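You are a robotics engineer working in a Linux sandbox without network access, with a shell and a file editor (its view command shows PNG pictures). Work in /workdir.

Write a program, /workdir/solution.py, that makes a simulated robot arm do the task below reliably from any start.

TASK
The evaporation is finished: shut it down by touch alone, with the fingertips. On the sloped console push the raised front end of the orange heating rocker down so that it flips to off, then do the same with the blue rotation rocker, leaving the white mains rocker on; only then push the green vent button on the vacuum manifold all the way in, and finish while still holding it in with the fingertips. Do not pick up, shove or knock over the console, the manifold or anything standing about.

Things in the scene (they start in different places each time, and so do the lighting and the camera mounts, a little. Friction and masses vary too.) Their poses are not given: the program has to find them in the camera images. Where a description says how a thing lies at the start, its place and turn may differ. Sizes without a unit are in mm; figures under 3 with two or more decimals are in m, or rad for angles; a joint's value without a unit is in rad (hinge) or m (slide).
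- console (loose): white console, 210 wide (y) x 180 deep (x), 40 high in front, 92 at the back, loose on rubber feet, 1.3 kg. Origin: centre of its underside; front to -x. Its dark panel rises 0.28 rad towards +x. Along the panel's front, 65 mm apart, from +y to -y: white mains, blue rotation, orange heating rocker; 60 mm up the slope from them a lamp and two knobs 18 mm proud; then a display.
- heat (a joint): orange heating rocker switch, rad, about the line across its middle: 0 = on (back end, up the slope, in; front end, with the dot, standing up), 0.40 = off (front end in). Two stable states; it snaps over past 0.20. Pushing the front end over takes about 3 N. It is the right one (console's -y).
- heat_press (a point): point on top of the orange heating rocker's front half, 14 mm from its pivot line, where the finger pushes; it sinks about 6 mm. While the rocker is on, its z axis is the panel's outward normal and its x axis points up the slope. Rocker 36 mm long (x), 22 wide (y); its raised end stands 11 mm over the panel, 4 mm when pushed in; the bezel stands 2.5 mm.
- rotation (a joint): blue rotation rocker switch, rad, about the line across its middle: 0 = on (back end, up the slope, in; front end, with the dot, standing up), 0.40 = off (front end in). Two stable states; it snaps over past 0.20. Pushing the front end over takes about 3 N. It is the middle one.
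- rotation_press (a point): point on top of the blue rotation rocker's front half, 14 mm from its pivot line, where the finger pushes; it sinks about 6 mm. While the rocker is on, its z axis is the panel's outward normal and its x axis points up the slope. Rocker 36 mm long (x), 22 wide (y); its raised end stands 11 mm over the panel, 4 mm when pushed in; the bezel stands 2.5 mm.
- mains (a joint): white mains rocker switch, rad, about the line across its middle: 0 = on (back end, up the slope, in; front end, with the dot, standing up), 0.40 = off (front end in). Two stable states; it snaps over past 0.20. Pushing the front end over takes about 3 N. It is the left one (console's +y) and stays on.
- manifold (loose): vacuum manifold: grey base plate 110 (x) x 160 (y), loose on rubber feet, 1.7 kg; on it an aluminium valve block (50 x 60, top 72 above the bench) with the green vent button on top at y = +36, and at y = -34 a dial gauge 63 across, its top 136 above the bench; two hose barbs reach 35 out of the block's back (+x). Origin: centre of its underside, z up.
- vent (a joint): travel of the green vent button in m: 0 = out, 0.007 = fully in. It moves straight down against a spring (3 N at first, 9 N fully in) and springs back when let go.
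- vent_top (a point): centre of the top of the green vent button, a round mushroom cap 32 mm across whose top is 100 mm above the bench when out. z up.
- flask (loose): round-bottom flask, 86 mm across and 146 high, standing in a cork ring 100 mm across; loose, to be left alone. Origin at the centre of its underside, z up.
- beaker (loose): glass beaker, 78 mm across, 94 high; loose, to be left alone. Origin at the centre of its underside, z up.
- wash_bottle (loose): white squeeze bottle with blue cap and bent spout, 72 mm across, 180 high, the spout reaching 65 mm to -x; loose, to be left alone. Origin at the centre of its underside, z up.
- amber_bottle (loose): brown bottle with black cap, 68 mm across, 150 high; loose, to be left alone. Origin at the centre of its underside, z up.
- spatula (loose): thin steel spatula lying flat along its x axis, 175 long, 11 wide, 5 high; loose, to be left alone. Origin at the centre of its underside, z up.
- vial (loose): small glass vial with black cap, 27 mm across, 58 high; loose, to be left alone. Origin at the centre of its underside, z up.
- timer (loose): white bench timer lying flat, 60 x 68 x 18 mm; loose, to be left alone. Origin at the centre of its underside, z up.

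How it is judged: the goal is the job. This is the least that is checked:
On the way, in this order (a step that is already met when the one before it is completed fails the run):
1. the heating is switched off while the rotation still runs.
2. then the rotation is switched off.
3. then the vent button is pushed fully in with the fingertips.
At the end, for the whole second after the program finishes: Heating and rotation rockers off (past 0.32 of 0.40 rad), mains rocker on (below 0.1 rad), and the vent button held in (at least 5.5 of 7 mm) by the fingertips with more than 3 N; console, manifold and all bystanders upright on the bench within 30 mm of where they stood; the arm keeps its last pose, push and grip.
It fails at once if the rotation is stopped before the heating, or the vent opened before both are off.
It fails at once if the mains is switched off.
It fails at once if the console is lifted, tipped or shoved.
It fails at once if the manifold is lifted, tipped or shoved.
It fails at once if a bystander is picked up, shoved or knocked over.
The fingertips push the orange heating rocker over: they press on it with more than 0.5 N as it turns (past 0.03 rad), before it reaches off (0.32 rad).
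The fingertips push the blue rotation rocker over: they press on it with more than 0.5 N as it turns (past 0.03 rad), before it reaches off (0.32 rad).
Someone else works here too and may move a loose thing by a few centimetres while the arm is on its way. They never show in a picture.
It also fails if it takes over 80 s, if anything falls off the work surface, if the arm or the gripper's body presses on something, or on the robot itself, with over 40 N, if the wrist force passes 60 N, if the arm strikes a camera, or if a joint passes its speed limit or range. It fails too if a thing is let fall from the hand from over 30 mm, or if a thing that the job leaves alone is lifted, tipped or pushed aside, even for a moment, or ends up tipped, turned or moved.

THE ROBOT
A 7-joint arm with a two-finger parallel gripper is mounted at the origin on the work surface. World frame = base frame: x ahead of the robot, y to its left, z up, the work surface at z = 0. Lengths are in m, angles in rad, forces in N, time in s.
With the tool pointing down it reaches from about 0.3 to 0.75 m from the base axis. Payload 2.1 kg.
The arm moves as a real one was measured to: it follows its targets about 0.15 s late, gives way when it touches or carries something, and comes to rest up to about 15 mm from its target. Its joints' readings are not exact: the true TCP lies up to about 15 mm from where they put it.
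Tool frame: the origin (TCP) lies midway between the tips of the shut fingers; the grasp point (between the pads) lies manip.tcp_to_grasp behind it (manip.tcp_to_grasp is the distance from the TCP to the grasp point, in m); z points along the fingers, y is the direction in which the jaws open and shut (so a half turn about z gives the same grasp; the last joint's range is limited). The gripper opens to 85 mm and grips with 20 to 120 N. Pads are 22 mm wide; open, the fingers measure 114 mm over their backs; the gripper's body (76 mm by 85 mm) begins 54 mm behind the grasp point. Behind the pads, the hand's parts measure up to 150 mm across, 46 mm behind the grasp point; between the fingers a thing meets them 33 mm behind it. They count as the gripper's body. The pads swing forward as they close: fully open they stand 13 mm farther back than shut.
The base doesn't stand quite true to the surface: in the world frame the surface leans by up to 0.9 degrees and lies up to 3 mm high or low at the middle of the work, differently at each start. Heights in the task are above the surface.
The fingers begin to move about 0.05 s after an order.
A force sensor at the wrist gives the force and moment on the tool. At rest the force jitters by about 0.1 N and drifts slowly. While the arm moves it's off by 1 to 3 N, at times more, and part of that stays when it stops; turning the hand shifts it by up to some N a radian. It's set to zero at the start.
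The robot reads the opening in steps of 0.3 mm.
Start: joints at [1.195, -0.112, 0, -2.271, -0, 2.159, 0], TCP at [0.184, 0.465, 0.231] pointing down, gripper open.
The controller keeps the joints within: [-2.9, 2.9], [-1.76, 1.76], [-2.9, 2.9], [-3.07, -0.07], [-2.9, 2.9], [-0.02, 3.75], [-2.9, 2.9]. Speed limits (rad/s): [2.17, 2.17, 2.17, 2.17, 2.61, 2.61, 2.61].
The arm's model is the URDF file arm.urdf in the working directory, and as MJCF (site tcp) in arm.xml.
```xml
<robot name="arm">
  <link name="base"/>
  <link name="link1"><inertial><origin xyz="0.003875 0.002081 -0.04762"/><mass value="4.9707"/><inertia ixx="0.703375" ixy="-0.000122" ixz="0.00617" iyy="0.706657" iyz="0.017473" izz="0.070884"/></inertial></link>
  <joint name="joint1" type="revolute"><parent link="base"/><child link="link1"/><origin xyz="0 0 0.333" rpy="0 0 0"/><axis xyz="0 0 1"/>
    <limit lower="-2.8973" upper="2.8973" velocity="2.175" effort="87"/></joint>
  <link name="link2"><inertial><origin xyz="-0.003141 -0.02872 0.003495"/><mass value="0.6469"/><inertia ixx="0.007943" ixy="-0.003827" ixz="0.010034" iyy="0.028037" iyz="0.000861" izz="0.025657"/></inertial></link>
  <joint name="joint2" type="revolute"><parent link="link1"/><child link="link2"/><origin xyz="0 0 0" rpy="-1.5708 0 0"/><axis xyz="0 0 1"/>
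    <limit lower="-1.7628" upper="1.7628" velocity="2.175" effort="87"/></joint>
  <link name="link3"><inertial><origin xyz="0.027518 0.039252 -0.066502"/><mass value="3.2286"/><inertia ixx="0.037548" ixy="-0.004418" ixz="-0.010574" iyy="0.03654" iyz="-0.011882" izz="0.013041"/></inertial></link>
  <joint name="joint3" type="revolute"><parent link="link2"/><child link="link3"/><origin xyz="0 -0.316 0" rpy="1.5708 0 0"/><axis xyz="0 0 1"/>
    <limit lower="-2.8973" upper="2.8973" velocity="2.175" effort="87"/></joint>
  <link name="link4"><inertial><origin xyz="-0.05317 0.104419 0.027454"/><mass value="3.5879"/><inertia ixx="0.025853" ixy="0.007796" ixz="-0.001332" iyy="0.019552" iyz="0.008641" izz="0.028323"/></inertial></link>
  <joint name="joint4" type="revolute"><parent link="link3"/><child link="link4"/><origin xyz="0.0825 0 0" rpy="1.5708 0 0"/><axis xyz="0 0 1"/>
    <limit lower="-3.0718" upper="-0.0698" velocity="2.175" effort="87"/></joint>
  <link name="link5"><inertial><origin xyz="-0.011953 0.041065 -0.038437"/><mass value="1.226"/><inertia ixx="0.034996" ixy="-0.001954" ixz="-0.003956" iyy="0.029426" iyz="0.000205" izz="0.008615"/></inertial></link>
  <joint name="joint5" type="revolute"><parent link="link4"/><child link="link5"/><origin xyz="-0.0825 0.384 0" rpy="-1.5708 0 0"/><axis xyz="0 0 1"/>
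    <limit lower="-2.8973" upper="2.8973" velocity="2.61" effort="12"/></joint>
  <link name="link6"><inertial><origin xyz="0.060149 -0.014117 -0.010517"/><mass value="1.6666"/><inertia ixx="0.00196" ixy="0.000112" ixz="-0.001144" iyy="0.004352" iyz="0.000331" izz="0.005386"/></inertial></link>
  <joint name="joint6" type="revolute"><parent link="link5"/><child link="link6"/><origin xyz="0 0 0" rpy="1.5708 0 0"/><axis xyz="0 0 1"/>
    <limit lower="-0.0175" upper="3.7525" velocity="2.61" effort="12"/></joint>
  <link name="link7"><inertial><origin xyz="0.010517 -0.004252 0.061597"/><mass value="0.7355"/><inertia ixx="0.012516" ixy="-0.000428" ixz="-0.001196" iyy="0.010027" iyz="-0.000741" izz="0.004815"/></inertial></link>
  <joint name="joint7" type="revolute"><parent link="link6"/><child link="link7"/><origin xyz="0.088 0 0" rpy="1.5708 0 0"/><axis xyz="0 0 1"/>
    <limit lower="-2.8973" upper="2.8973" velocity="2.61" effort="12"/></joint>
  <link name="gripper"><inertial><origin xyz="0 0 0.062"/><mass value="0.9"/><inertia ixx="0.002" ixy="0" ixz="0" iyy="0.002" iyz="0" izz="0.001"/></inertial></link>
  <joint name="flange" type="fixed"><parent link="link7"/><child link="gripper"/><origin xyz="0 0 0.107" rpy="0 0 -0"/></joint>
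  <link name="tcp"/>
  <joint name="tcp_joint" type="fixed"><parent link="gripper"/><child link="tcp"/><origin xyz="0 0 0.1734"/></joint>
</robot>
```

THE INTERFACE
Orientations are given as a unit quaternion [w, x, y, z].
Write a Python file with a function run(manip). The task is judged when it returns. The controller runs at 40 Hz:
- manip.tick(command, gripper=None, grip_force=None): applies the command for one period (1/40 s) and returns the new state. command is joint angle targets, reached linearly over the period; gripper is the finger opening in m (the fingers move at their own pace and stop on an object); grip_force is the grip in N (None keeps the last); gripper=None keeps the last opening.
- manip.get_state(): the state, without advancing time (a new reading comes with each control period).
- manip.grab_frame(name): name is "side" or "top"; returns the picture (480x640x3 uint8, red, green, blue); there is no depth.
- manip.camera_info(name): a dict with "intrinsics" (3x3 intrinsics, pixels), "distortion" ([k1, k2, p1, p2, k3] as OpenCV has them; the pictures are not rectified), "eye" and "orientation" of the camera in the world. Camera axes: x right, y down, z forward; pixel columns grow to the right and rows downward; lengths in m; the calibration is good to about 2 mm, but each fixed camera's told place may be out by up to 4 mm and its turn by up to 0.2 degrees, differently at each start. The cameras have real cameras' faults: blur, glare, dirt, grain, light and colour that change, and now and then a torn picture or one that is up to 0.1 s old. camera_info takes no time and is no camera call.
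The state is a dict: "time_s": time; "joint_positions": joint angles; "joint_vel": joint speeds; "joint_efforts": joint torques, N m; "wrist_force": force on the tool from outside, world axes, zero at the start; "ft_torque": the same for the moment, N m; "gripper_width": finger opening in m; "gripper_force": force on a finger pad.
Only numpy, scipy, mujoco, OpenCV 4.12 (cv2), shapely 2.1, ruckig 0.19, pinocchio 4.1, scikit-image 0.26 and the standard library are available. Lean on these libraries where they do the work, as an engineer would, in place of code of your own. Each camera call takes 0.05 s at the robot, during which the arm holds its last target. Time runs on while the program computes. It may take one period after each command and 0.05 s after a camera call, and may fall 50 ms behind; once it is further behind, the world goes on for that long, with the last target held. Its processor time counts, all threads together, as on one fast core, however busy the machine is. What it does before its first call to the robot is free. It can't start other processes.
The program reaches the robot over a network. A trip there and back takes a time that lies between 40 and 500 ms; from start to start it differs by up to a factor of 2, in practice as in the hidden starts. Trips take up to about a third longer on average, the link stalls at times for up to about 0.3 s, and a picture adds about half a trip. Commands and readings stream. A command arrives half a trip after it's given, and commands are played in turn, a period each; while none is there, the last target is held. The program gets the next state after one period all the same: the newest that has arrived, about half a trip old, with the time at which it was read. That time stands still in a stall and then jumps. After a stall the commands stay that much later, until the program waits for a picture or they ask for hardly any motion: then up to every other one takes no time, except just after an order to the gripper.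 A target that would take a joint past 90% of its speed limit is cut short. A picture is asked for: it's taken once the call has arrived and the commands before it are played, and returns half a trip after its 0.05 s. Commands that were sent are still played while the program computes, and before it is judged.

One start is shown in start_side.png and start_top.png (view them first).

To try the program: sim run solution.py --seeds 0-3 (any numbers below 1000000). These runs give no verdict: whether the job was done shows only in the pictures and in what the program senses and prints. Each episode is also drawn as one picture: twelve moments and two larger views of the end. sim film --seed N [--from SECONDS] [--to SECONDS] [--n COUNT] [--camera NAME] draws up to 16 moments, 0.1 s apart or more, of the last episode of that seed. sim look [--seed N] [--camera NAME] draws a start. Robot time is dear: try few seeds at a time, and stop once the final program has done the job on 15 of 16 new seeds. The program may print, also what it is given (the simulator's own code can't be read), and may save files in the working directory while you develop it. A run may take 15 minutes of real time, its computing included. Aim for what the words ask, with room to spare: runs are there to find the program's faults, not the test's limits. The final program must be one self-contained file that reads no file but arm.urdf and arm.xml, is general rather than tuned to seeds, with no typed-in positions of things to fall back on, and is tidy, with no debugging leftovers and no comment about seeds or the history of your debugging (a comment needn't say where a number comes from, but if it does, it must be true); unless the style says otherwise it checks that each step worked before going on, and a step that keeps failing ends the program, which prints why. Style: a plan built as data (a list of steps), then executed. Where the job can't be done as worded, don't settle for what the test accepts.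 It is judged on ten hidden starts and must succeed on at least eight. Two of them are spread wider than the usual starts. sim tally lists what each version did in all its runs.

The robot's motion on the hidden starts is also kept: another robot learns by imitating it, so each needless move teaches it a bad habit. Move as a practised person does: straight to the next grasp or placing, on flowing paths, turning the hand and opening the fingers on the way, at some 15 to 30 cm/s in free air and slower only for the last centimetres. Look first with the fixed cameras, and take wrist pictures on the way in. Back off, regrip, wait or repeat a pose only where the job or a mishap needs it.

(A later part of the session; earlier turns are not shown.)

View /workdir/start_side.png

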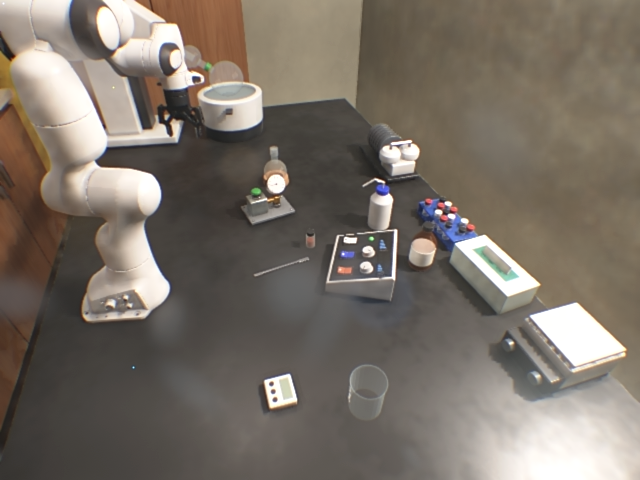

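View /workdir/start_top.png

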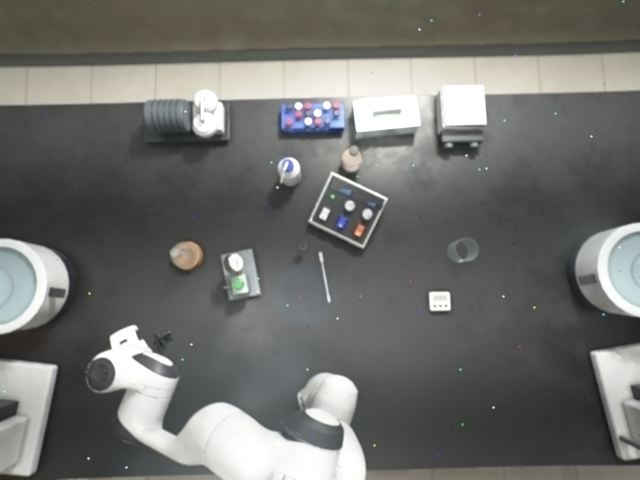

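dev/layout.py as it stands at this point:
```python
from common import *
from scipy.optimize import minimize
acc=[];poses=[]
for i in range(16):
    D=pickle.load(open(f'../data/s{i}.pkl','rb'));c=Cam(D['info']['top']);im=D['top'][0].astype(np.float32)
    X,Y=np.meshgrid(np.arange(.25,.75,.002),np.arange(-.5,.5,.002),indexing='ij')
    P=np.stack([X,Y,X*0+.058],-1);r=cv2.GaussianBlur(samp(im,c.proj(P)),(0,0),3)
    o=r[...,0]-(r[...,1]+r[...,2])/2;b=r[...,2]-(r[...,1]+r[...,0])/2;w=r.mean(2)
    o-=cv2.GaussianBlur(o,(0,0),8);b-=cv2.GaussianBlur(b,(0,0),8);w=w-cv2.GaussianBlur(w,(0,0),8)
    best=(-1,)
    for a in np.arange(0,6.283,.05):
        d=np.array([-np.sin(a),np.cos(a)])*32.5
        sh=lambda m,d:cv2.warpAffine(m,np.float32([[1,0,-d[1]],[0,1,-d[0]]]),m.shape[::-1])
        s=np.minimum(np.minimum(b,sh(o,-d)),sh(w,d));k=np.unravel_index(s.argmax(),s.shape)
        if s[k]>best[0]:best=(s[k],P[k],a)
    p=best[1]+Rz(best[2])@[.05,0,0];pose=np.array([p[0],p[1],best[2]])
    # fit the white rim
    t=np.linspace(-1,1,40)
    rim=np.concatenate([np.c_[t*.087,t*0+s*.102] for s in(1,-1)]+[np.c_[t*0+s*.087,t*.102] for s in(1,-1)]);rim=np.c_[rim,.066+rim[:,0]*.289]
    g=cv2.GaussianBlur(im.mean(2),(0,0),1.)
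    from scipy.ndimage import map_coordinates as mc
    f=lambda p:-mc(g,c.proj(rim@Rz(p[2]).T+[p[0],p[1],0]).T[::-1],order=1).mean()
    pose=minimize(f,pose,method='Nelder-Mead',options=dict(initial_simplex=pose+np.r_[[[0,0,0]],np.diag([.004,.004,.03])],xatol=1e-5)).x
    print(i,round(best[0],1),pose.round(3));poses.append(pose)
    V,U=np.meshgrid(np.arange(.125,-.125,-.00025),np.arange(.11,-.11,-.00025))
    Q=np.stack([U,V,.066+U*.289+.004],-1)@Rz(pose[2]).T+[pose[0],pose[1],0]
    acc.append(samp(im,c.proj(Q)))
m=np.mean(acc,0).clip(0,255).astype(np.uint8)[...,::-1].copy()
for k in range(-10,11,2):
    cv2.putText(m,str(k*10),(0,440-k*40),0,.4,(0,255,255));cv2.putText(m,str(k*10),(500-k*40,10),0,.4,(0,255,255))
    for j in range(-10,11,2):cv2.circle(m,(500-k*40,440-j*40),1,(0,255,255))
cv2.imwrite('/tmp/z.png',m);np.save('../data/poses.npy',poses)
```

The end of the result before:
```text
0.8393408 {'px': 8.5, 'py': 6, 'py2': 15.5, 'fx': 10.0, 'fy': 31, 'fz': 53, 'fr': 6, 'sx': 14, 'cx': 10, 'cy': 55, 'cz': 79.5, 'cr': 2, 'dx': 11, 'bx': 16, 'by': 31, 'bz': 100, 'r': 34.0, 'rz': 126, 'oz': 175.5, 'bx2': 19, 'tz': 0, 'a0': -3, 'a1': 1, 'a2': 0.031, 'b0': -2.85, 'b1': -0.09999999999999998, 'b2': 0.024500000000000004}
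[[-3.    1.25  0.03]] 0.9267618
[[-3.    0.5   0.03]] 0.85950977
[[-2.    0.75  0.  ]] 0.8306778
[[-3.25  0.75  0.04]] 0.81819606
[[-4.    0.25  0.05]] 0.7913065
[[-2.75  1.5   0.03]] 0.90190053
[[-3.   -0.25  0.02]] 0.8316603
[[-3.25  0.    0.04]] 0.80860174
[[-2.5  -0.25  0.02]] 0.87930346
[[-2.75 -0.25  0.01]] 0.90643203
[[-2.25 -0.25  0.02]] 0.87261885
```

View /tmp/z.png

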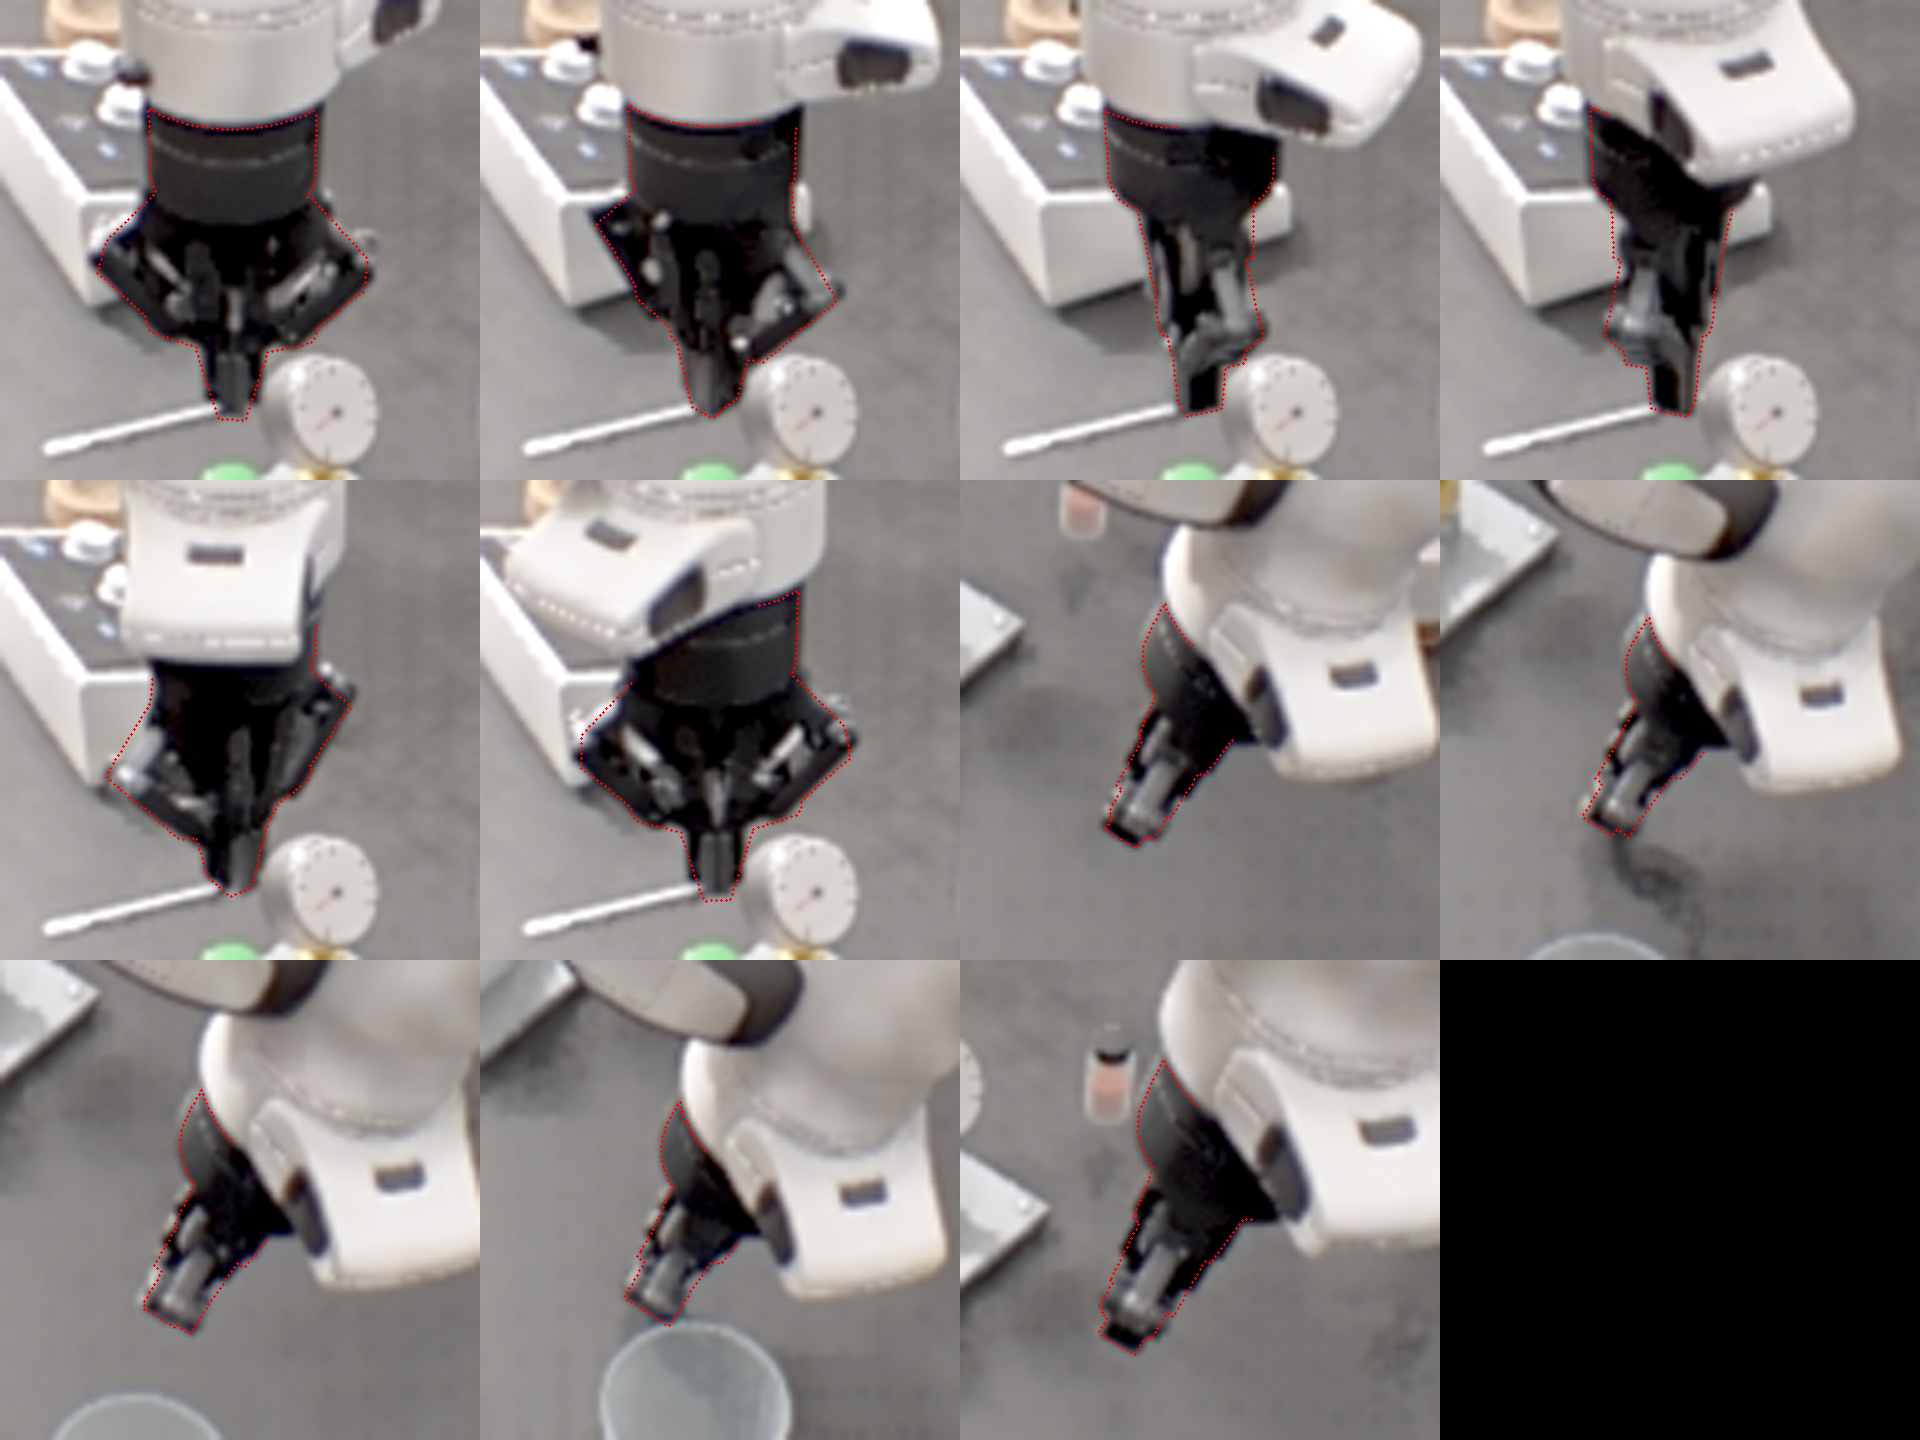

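```bash
cd /workdir; cat > solution.py <<'E'
"""Shut down the evaporation by touch: heating off, rotation off, then hold the vent in.

The things are found by matching small coloured models with the two fixed cameras' pictures.
The joints' readings are too coarse for a rocker, so on arriving over a control the hand is
measured in the same pictures, and a Kalman filter reconciles joints, cameras and things.
Every push is ended and checked by the wrist force.
"""
import itertools
from dataclasses import dataclass

import cv2
import numpy as np
import pinocchio as pin
import ruckig
import shapely
from scipy.interpolate import BSpline
from scipy.spatial.transform import Rotation

cv2.setNumThreads(1)

MM = 1e-3
PERIOD = 1 / 40
UP = np.array([0.0, 0.0, 1.0])


class StepFailed(Exception):
    """A step did not work; the message says why."""


def turn_z(angle):
    return pin.exp3(UP * angle)


def wrap(angle):
    return (angle + np.pi) % (2 * np.pi) - np.pi


def smoothstep(x):
    x = np.clip(x, 0, 1)
    return x * x * (3 - 2 * x)


def grid(*axes):
    return np.array(list(itertools.product(*axes)))


def climb(score, start, step, halvings=4):
    """Pattern search for the maximum of a function that scores many rows at once."""
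    best, step = np.array(start, float), np.array(step, float)
    stencil = grid(*[(0, -1, 1) if s else (0,) for s in step])
    for _ in range(4 * halvings):
        scores = score(best + stencil * step)
        winner = scores.argmax()
        best = best + stencil[winner] * step
        if winner == 0:
            step, halvings = step / 2, halvings - 1
            if halvings == 0:
                break
    return best, scores[winner]


# ---------------------------------------------------------------- cameras

def sample(image, pixels):
    return cv2.remap(image, pixels.astype(np.float32), None, cv2.INTER_LINEAR,
                     borderMode=cv2.BORDER_REPLICATE)


def opponent(rgb):
    """Brightness, red against green and blue against yellow."""
    return rgb @ np.float32([[1 / 3, 1, -0.6], [1 / 3, -1, -0.6], [1 / 3, 0, 1.2]])


class Camera:
    """A pinhole camera; its pictures are undistorted to suit."""

    def __init__(self, info):
        self.matrix = np.array(info["intrinsics"], float)
        self.eye = np.array(info["eye"], float)
        self.axes = Rotation.from_quat(np.roll(info["orientation"], -1)).as_matrix()
        self.to_pixels = self.axes @ self.matrix.T
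        self.maps = cv2.initUndistortRectifyMap(self.matrix, np.array(info["distortion"], float),
                                                None, self.matrix, (640, 480), cv2.CV_32FC1)

    def develop(self, frame):
        """The frame undistorted, white-balanced on the grey bench, in opponent colours."""
        image = cv2.remap(frame.astype(np.float32), *self.maps, cv2.INTER_LINEAR)
        grey = np.median(image[160:340:4, 200:440:4], axis=(0, 1)) + 3
        return opponent(image * (grey.mean() / grey))

    def project(self, points):
        rays = (points - self.eye) @ self.to_pixels
        return rays[..., :2] / rays[..., 2:]

    def rays(self, pixels):
        return np.c_[pixels, np.ones(len(pixels))] @ np.linalg.inv(self.to_pixels)

    def at_height(self, pixels, z):
        rays = self.rays(pixels)
        return self.eye + rays * (z - self.eye[2]) / rays[:, 2:]

    def project_poses(self, points, poses):
        """Pixels of a thing's points for each of the poses (x, y, yaw)."""
        x, y, yaw = poses.T
        cos, sin = np.cos(yaw), np.sin(yaw)
        frames = np.zeros((len(poses), 4, 3))
        frames[:, 0, :2], frames[:, 1, :2], frames[:, 2] = np.c_[cos, sin], np.c_[-sin, cos], UP
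        frames[:, 3] = np.c_[x, y, 0 * x] - self.eye
        rays = np.float32(np.c_[points, np.ones(len(points))]) @ np.float32(frames @ self.to_pixels)
        return rays[..., :2] / rays[..., 2:]


# ---------------------------------------------------------------- what the things look like

WHITE, DARK, BENCH = (0.9, 0.9, 0.9), (0.24, 0.24, 0.24), (0.32, 0.32, 0.32)
GREY, METAL = (0.52, 0.52, 0.52), (0.7, 0.7, 0.7)
BLUE, ORANGE, GREEN = (0.25, 0.3, 0.8), (0.88, 0.5, 0.36), (0.3, 0.75, 0.35)
BROWN, CORK = (0.55, 0.4, 0.33), (0.72, 0.52, 0.36)
SPACING = 1.7  # mm between a model's surface points: less than a pixel

SLOPE = 0.28
PANEL_AXES = pin.exp3(np.array([0, -SLOPE, 0]))  # x up the slope, z the outward normal
PANEL_CENTRE = np.array([0, 0, 66 * MM])
PIVOT_X = -45 * MM
ROCKER_Y = {"mains": 65 * MM, "rotation": 0.0, "heat": -65 * MM}
ROCKER_RAISED, ROCKER_SUNK = 11 * MM, 4 * MM
VENT_TOP = np.array([0, 36, 100]) * MM


def span(low, high):
    return np.linspace(low, high, int(abs(high - low) / SPACING) + 2)


def box(x, y, z):
    """Points on the top and the sides of a box given by its three ranges."""
    faces = [(span(*x), span(*y), z[1:]), (x, span(*y), span(*z)), (span(*x), y, span(*z))]
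    return np.vstack([grid(*face) for face in faces])


def lathe(profile, x=0, y=0):
    """Points on the surface that a line through (radius, z) pairs sweeps about the vertical."""
    rings = []
    for a, b in itertools.pairwise(np.array(profile, float)):
        for r, z in np.linspace(a, b, len(span(0, np.linalg.norm(b - a)))):
            angles = span(0, 2 * np.pi * r) / max(r, 1)
            rings.append(np.c_[x + r * np.cos(angles), y + r * np.sin(angles), z + 0 * angles])
    return np.vstack(rings)


def console_surfaces():
    def on_panel(points):
        return points @ PANEL_AXES.T + PANEL_CENTRE / MM

    body = box((-90, 90), (-105, 105), (0, 66))
    body[:, 2] *= 1 + body[:, 0] * np.tan(SLOPE) / 66
    panel = (abs(body[:, 0]) < 82) & (abs(body[:, 1]) < 97)
    surfaces = [(body[~panel], WHITE), (body[panel], DARK)]
    for name, colour in (("mains", WHITE), ("rotation", BLUE), ("heat", ORANGE)):
        rocker = box((-18, 18), (-11, 11), (2.5, 4))
        rocker[:, 2] += (rocker[:, 2] - 2.5) / 1.5 * np.maximum(0, -0.4 * rocker[:, 0])
        surfaces.append((on_panel(rocker + np.array([PIVOT_X, ROCKER_Y[name], 0]) / MM), colour))
    for y in (0, -65):
        surfaces.append((on_panel(lathe([(18, 0), (15, 18), (0, 18)], 17, y)), WHITE))
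    return surfaces + [(on_panel(lathe([(7, 2), (0, 6)], 17, 65)), GREEN)]


def manifold_surfaces():
    return [(box((-55, 55), (-80, 80), (0, 10)), GREY),
            (box((-25, 25), (6, 66), (10, 72)), METAL),
            (lathe([(16, 90), (15, 97), (0, 100)], 0, 36), GREEN),
            (lathe([(0, 84), (26, 98), (26, 120), (0, 134)], 0, -34), METAL)]


@dataclass
class Model:
    """A thing's coloured surface points, the blob by which it is spotted, and its bulk."""
    surfaces: list
    blob_colour: tuple
    blob_at: np.ndarray
    blob_size: float
    columns: tuple = ()  # upright cylinders to keep clear of: x, y, radius, height in mm
    turns: int = 24      # yaws to try; 1 for a round thing

    def __post_init__(self):
        self.points = np.vstack([points for points, _ in self.surfaces]) * MM
        self.colours = opponent(np.float32(
            np.vstack([np.tile(colour, (len(points), 1)) for points, colour in self.surfaces])))
        overhead = Camera({"intrinsics": [[400, 0, 320], [0, 400, 240], [0, 0, 1]],
                           "distortion": np.zeros(5), "eye": 1.4 * UP, "orientation": [0, 1, 0, 0]})
        points, colours = self.render(overhead, np.zeros(3), blur=1.5)
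        stride = len(points) // 250
        self.plan_view = points[::stride], colours[::stride]

    def render(self, camera, pose, blur=0.8):
        """What the camera sees of the thing and a rim of bench, as own-frame points and colours."""
        world = place(pose, self.points)
        depth = (world - camera.eye) @ camera.axes[:, 2]
        order = np.argsort(-depth)
        pixels = np.rint(camera.project(world[order])).astype(int)
        corner = pixels.min(0) - 4
        columns, rows = (pixels - corner).T
        depths = np.full((rows.max() + 5, columns.max() + 5), 9, np.float32)
        picture = np.tile(opponent(np.float32(BENCH)), depths.shape + (1,))
        depths[rows, columns], picture[rows, columns] = depth[order], self.colours[order]
        depths = np.where(depths < 9, depths, cv2.erode(depths, np.ones((7, 7))))
        rows, columns = np.nonzero(depths < 9)
        seen = camera.eye + camera.rays(np.c_[columns, rows] + corner) * depths[rows, columns, None]
        return ((seen - [*pose[:2], 0]) @ turn_z(pose[2]),
                cv2.GaussianBlur(picture, (0, 0), blur)[rows, columns])


def place(pose, points):
    """World positions of a thing's points when it stands at (x, y, yaw)."""
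    return points @ turn_z(pose[2]).T + [pose[0], pose[1], 0]


MODELS = {
    "console": Model(console_surfaces(), BLUE,
                     PANEL_CENTRE + PANEL_AXES @ [PIVOT_X, 0, 6 * MM], 28 * MM, turns=36),
    "manifold": Model(manifold_surfaces(), GREEN, VENT_TOP, 32 * MM,
                      ((0, -34, 34, 136), (0, 36, 40, 100))),
    "wash bottle": Model([(lathe([(36, 0), (36, 115), (16, 140)]), WHITE),
                          (lathe([(19, 140), (19, 158), (0, 158)]), BLUE),
                          (box((-65, 0), (-3, 3), (168, 174)), WHITE)],
                         BLUE, 155 * MM * UP, 38 * MM,
                         ((0, 0, 36, 130), (0, 0, 20, 180), (-30, 0, 12, 180), (-55, 0, 14, 180))),
    "amber bottle": Model([(lathe([(34, 0), (34, 25)]), BROWN),
                           (lathe([(34, 25), (34, 75)]), WHITE),
                           (lathe([(34, 75), (34, 95), (15, 128)]), BROWN),
                           (lathe([(16, 128), (16, 150), (0, 150)]), DARK)],
                          BROWN, 105 * MM * UP, 60 * MM, ((0, 0, 34, 115), (0, 0, 20, 150)), 1),
    "flask": Model([(lathe([(50, 0), (50, 28), (0, 28)]), CORK),
                    (lathe([(14, 100), (14, 146)]), METAL)],
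                   CORK, 30 * MM * UP, 90 * MM, ((0, 0, 50, 95), (0, 0, 20, 146)), 1),
}


# ---------------------------------------------------------------- finding the things

def likeness(camera, image, points, colours):
    """A function giving, for poses, the correlation of the image with the coloured points."""
    pattern = (colours - colours.mean(0)).ravel()
    pattern /= np.linalg.norm(pattern) + 1e-6

    def score(poses):
        seen = sample(image, camera.project_poses(points, poses))
        sums = np.ones(len(points), np.float32) @ seen
        seen = seen.reshape(len(poses), -1)
        spread = np.einsum("ij,ij->i", seen, seen) - (sums ** 2).sum(1) / len(points)
        return seen @ pattern / np.sqrt(np.maximum(spread, 1e-6))
    return score


def thin(points, colours, count):
    keep = np.random.default_rng(0).permutation(len(points))[:count]
    return points[keep], colours[keep]


def refine(model, camera, image, pose, may_turn=True):
    """The pose near the given one at which the model best matches the image, and its score."""
    score = likeness(camera, image, *thin(*model.render(camera, pose), 1500))
    return climb(score, pose, [3 * MM, 3 * MM, 0.05 * may_turn])


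def blobs(model, camera, image, count=8):
    """Places within the arm's reach that stand out most in the colour of the model's blob."""
    hue = opponent(np.float32(model.blob_colour)) * np.float32([0, 1, 1])
    sigma = 0.3 * model.blob_size * camera.matrix[0, 0] / camera.eye[2]
    tint = image @ hue
    tint = cv2.GaussianBlur(tint, (0, 0), sigma) - cv2.blur(tint, (int(3 * sigma) * 2 + 1,) * 2)
    rows, columns = np.nonzero(tint == cv2.dilate(tint, np.ones((9, 9))))
    places = camera.at_height(np.c_[columns, rows], model.blob_at[2])
    near = (places[:, 0] > 0.15) & (places[:, 0] < 0.88) & (abs(places[:, 1]) < 0.7)
    return places[near][np.argsort(-tint[rows, columns][near])[:count]]


def find(model, camera, image):
    """Search the top picture for a thing; gives its pose and the score of the match."""
    yaws = np.arange(model.turns) * 2 * np.pi / model.turns
    offsets = [(turn_z(yaw) @ model.blob_at)[:2] for yaw in yaws]
    score = likeness(camera, image, *model.plan_view)
    guesses = []
    for blob in blobs(model, camera, image):
        poses = np.c_[blob[:2] - offsets, yaws]
        scores = score(poses)
        guesses.append((scores.max(), poses[scores.argmax()]))
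    guesses.sort(key=lambda guess: -guess[0])
    fits = [refine(model, camera, image, pose, model.turns > 1)
            for quality, pose in guesses[:3] if quality >= guesses[0][0] - 0.2]
    return max(fits, key=lambda fit: fit[1], default=(None, 0))
E
cat > dev/t1.py <<'E'
import os,sys,time;os.chdir('/workdir');sys.path.insert(0,'.')
import pickle,numpy as np,cv2
from solution import *
np.set_printoptions(precision=3,suppress=True,linewidth=150)
T=[];S=[]
for i in range(16):
    D=pickle.load(open(f'data/s{i}.pkl','rb'));C={c:Camera(D['info'][c]) for c in('top','side')}
    t=time.process_time();I={c:C[c].develop(D[c][0]) for c in C};o=f'{i} '
    V={c:cv2.resize(cv2.remap(D[c][0],*C[c].maps,1)[...,::-1],None,fx=2,fy=2) for c in C};dr=[]
    for n,m in MODELS.items():
        p,s=find(m,C['top'],I['top']);o+=f'{n[:4]} {s:.2f} ';dr.append((m,'top',p))
        if n in('console','manifold'):
            p2,s2=refine(m,C['side'],I['side'],p,False);o+=f'{s2:.2f} {((p2-p)*1e3)[:2].round(1)} ';dr.append((m,'side',p2))
        else:dr.append((m,'side',p))
    print(o,round(time.process_time()-t,2))
    for m,c,p in dr:
        P=[m.blob_at]+[np.array([x,y,h])*MM for x,y,r,h in m.columns]
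        if not m.columns:P+=[[a*.09,b*.105,.066+a*.026] for a in(1,-1) for b in(1,-1)]
        if m.blob_colour==GREEN:P+=[[a*.055,b*.08,.01] for a in(1,-1) for b in(1,-1)]
        for u in C[c].project(place(p,np.array(P))):cv2.circle(V[c],(u*2+1).astype(int),2,(0,0,255),-1)
    T.append(cv2.resize(V['top'][240:640,280:1000],None,fx=.7,fy=.7,interpolation=3));S.append(cv2.resize(V['side'][280:840,400:920],None,fx=.9,fy=.9,interpolation=3))
for n,I in(('z',T),('z2',S)):cv2.imwrite(f'/tmp/{n}.png',np.vstack([np.hstack(I[i:i+4]) for i in range(0,16,4)]))
E
OMP_NUM_THREADS=1 python dev/t1.py
```

View /tmp/z.png

View /tmp/z2.png

```text
0 cons 0.81 0.62 [-4.5  6.7] mani 0.77 0.53 [0. 6.] wash 0.78 ambe 0.74 flas 0.73  0.52
1 cons 0.86 0.70 [ 4.9 -7.5] mani 0.76 0.63 [ 7.5 -5.6] wash 0.81 ambe 0.77 flas 0.75  0.47
2 cons 0.81 0.37 [-1.1  8.3] mani 0.66 0.25 [0.4 5.2] wash 0.77 ambe 0.69 flas 0.76  0.38
3 cons 0.71 -0.03 [ 6.8 14.6] mani 0.59 0.23 [1.5 9. ] wash 0.47 ambe 0.67 flas 0.68  0.36
4 cons 0.86 0.74 [1.1 7.1] mani 0.66 0.45 [2.6 4.9] wash 0.83 ambe 0.75 flas 0.74  0.22
5 cons 0.85 0.72 [ 1.1 -1.5] mani 0.51 0.21 [ 0.4 22.1] wash 0.79 ambe 0.68 flas 0.74  0.27
6 cons 0.86 0.73 [ 5.2 11.3] mani 0.75 0.58 [7.5 9.4] wash 0.81 ambe 0.73 flas 0.72  0.31
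7 cons 0.80 0.12 [19.5 35.3] mani 0.66 0.53 [ 1.1 10.1] wash 0.35 ambe 0.65 flas 0.71  0.27
8 cons 0.83 0.81 [-2.3 -2.6] mani 0.74 0.64 [ 2.6 -1.9] wash 0.77 ambe 0.74 flas 0.74  0.36
9 cons 0.83 0.55 [-7.5  1.1] mani 0.65 0.46 [-11.2   1.9] wash 0.77 ambe 0.68 flas 0.72  0.36
10 cons 0.80 0.72 [ 0.  15.4] mani 0.76 0.58 [1.1 8.6] wash 0.87 ambe 0.72 flas 0.71  0.33
11 cons 0.83 0.79 [5.6 2.6] mani 0.73 0.57 [4.9 3. ] wash 0.64 ambe 0.69 flas 0.75  0.42
12 cons 0.77 0.79 [-3.4  6.8] mani 0.74 0.63 [-4.5  4.5] wash 0.77 ambe 0.73 flas 0.76  0.3
13 cons 0.74 0.20 [-2.6  4.5] mani 0.58 0.35 [ 0.  15.4] wash 0.78 ambe 0.66 flas 0.40  0.31
14 cons 0.80 0.70 [-1.1 -1.1] mani 0.73 0.55 [ 0.8 -3.4] wash 0.68 ambe 0.58 flas 0.77  0.33
15 cons 0.84 0.74 [ 0.4 -1.9] mani 0.46 0.52 [-16.9  -8.6] wash 0.68 ambe 0.63 flas 0.64  0.42
```

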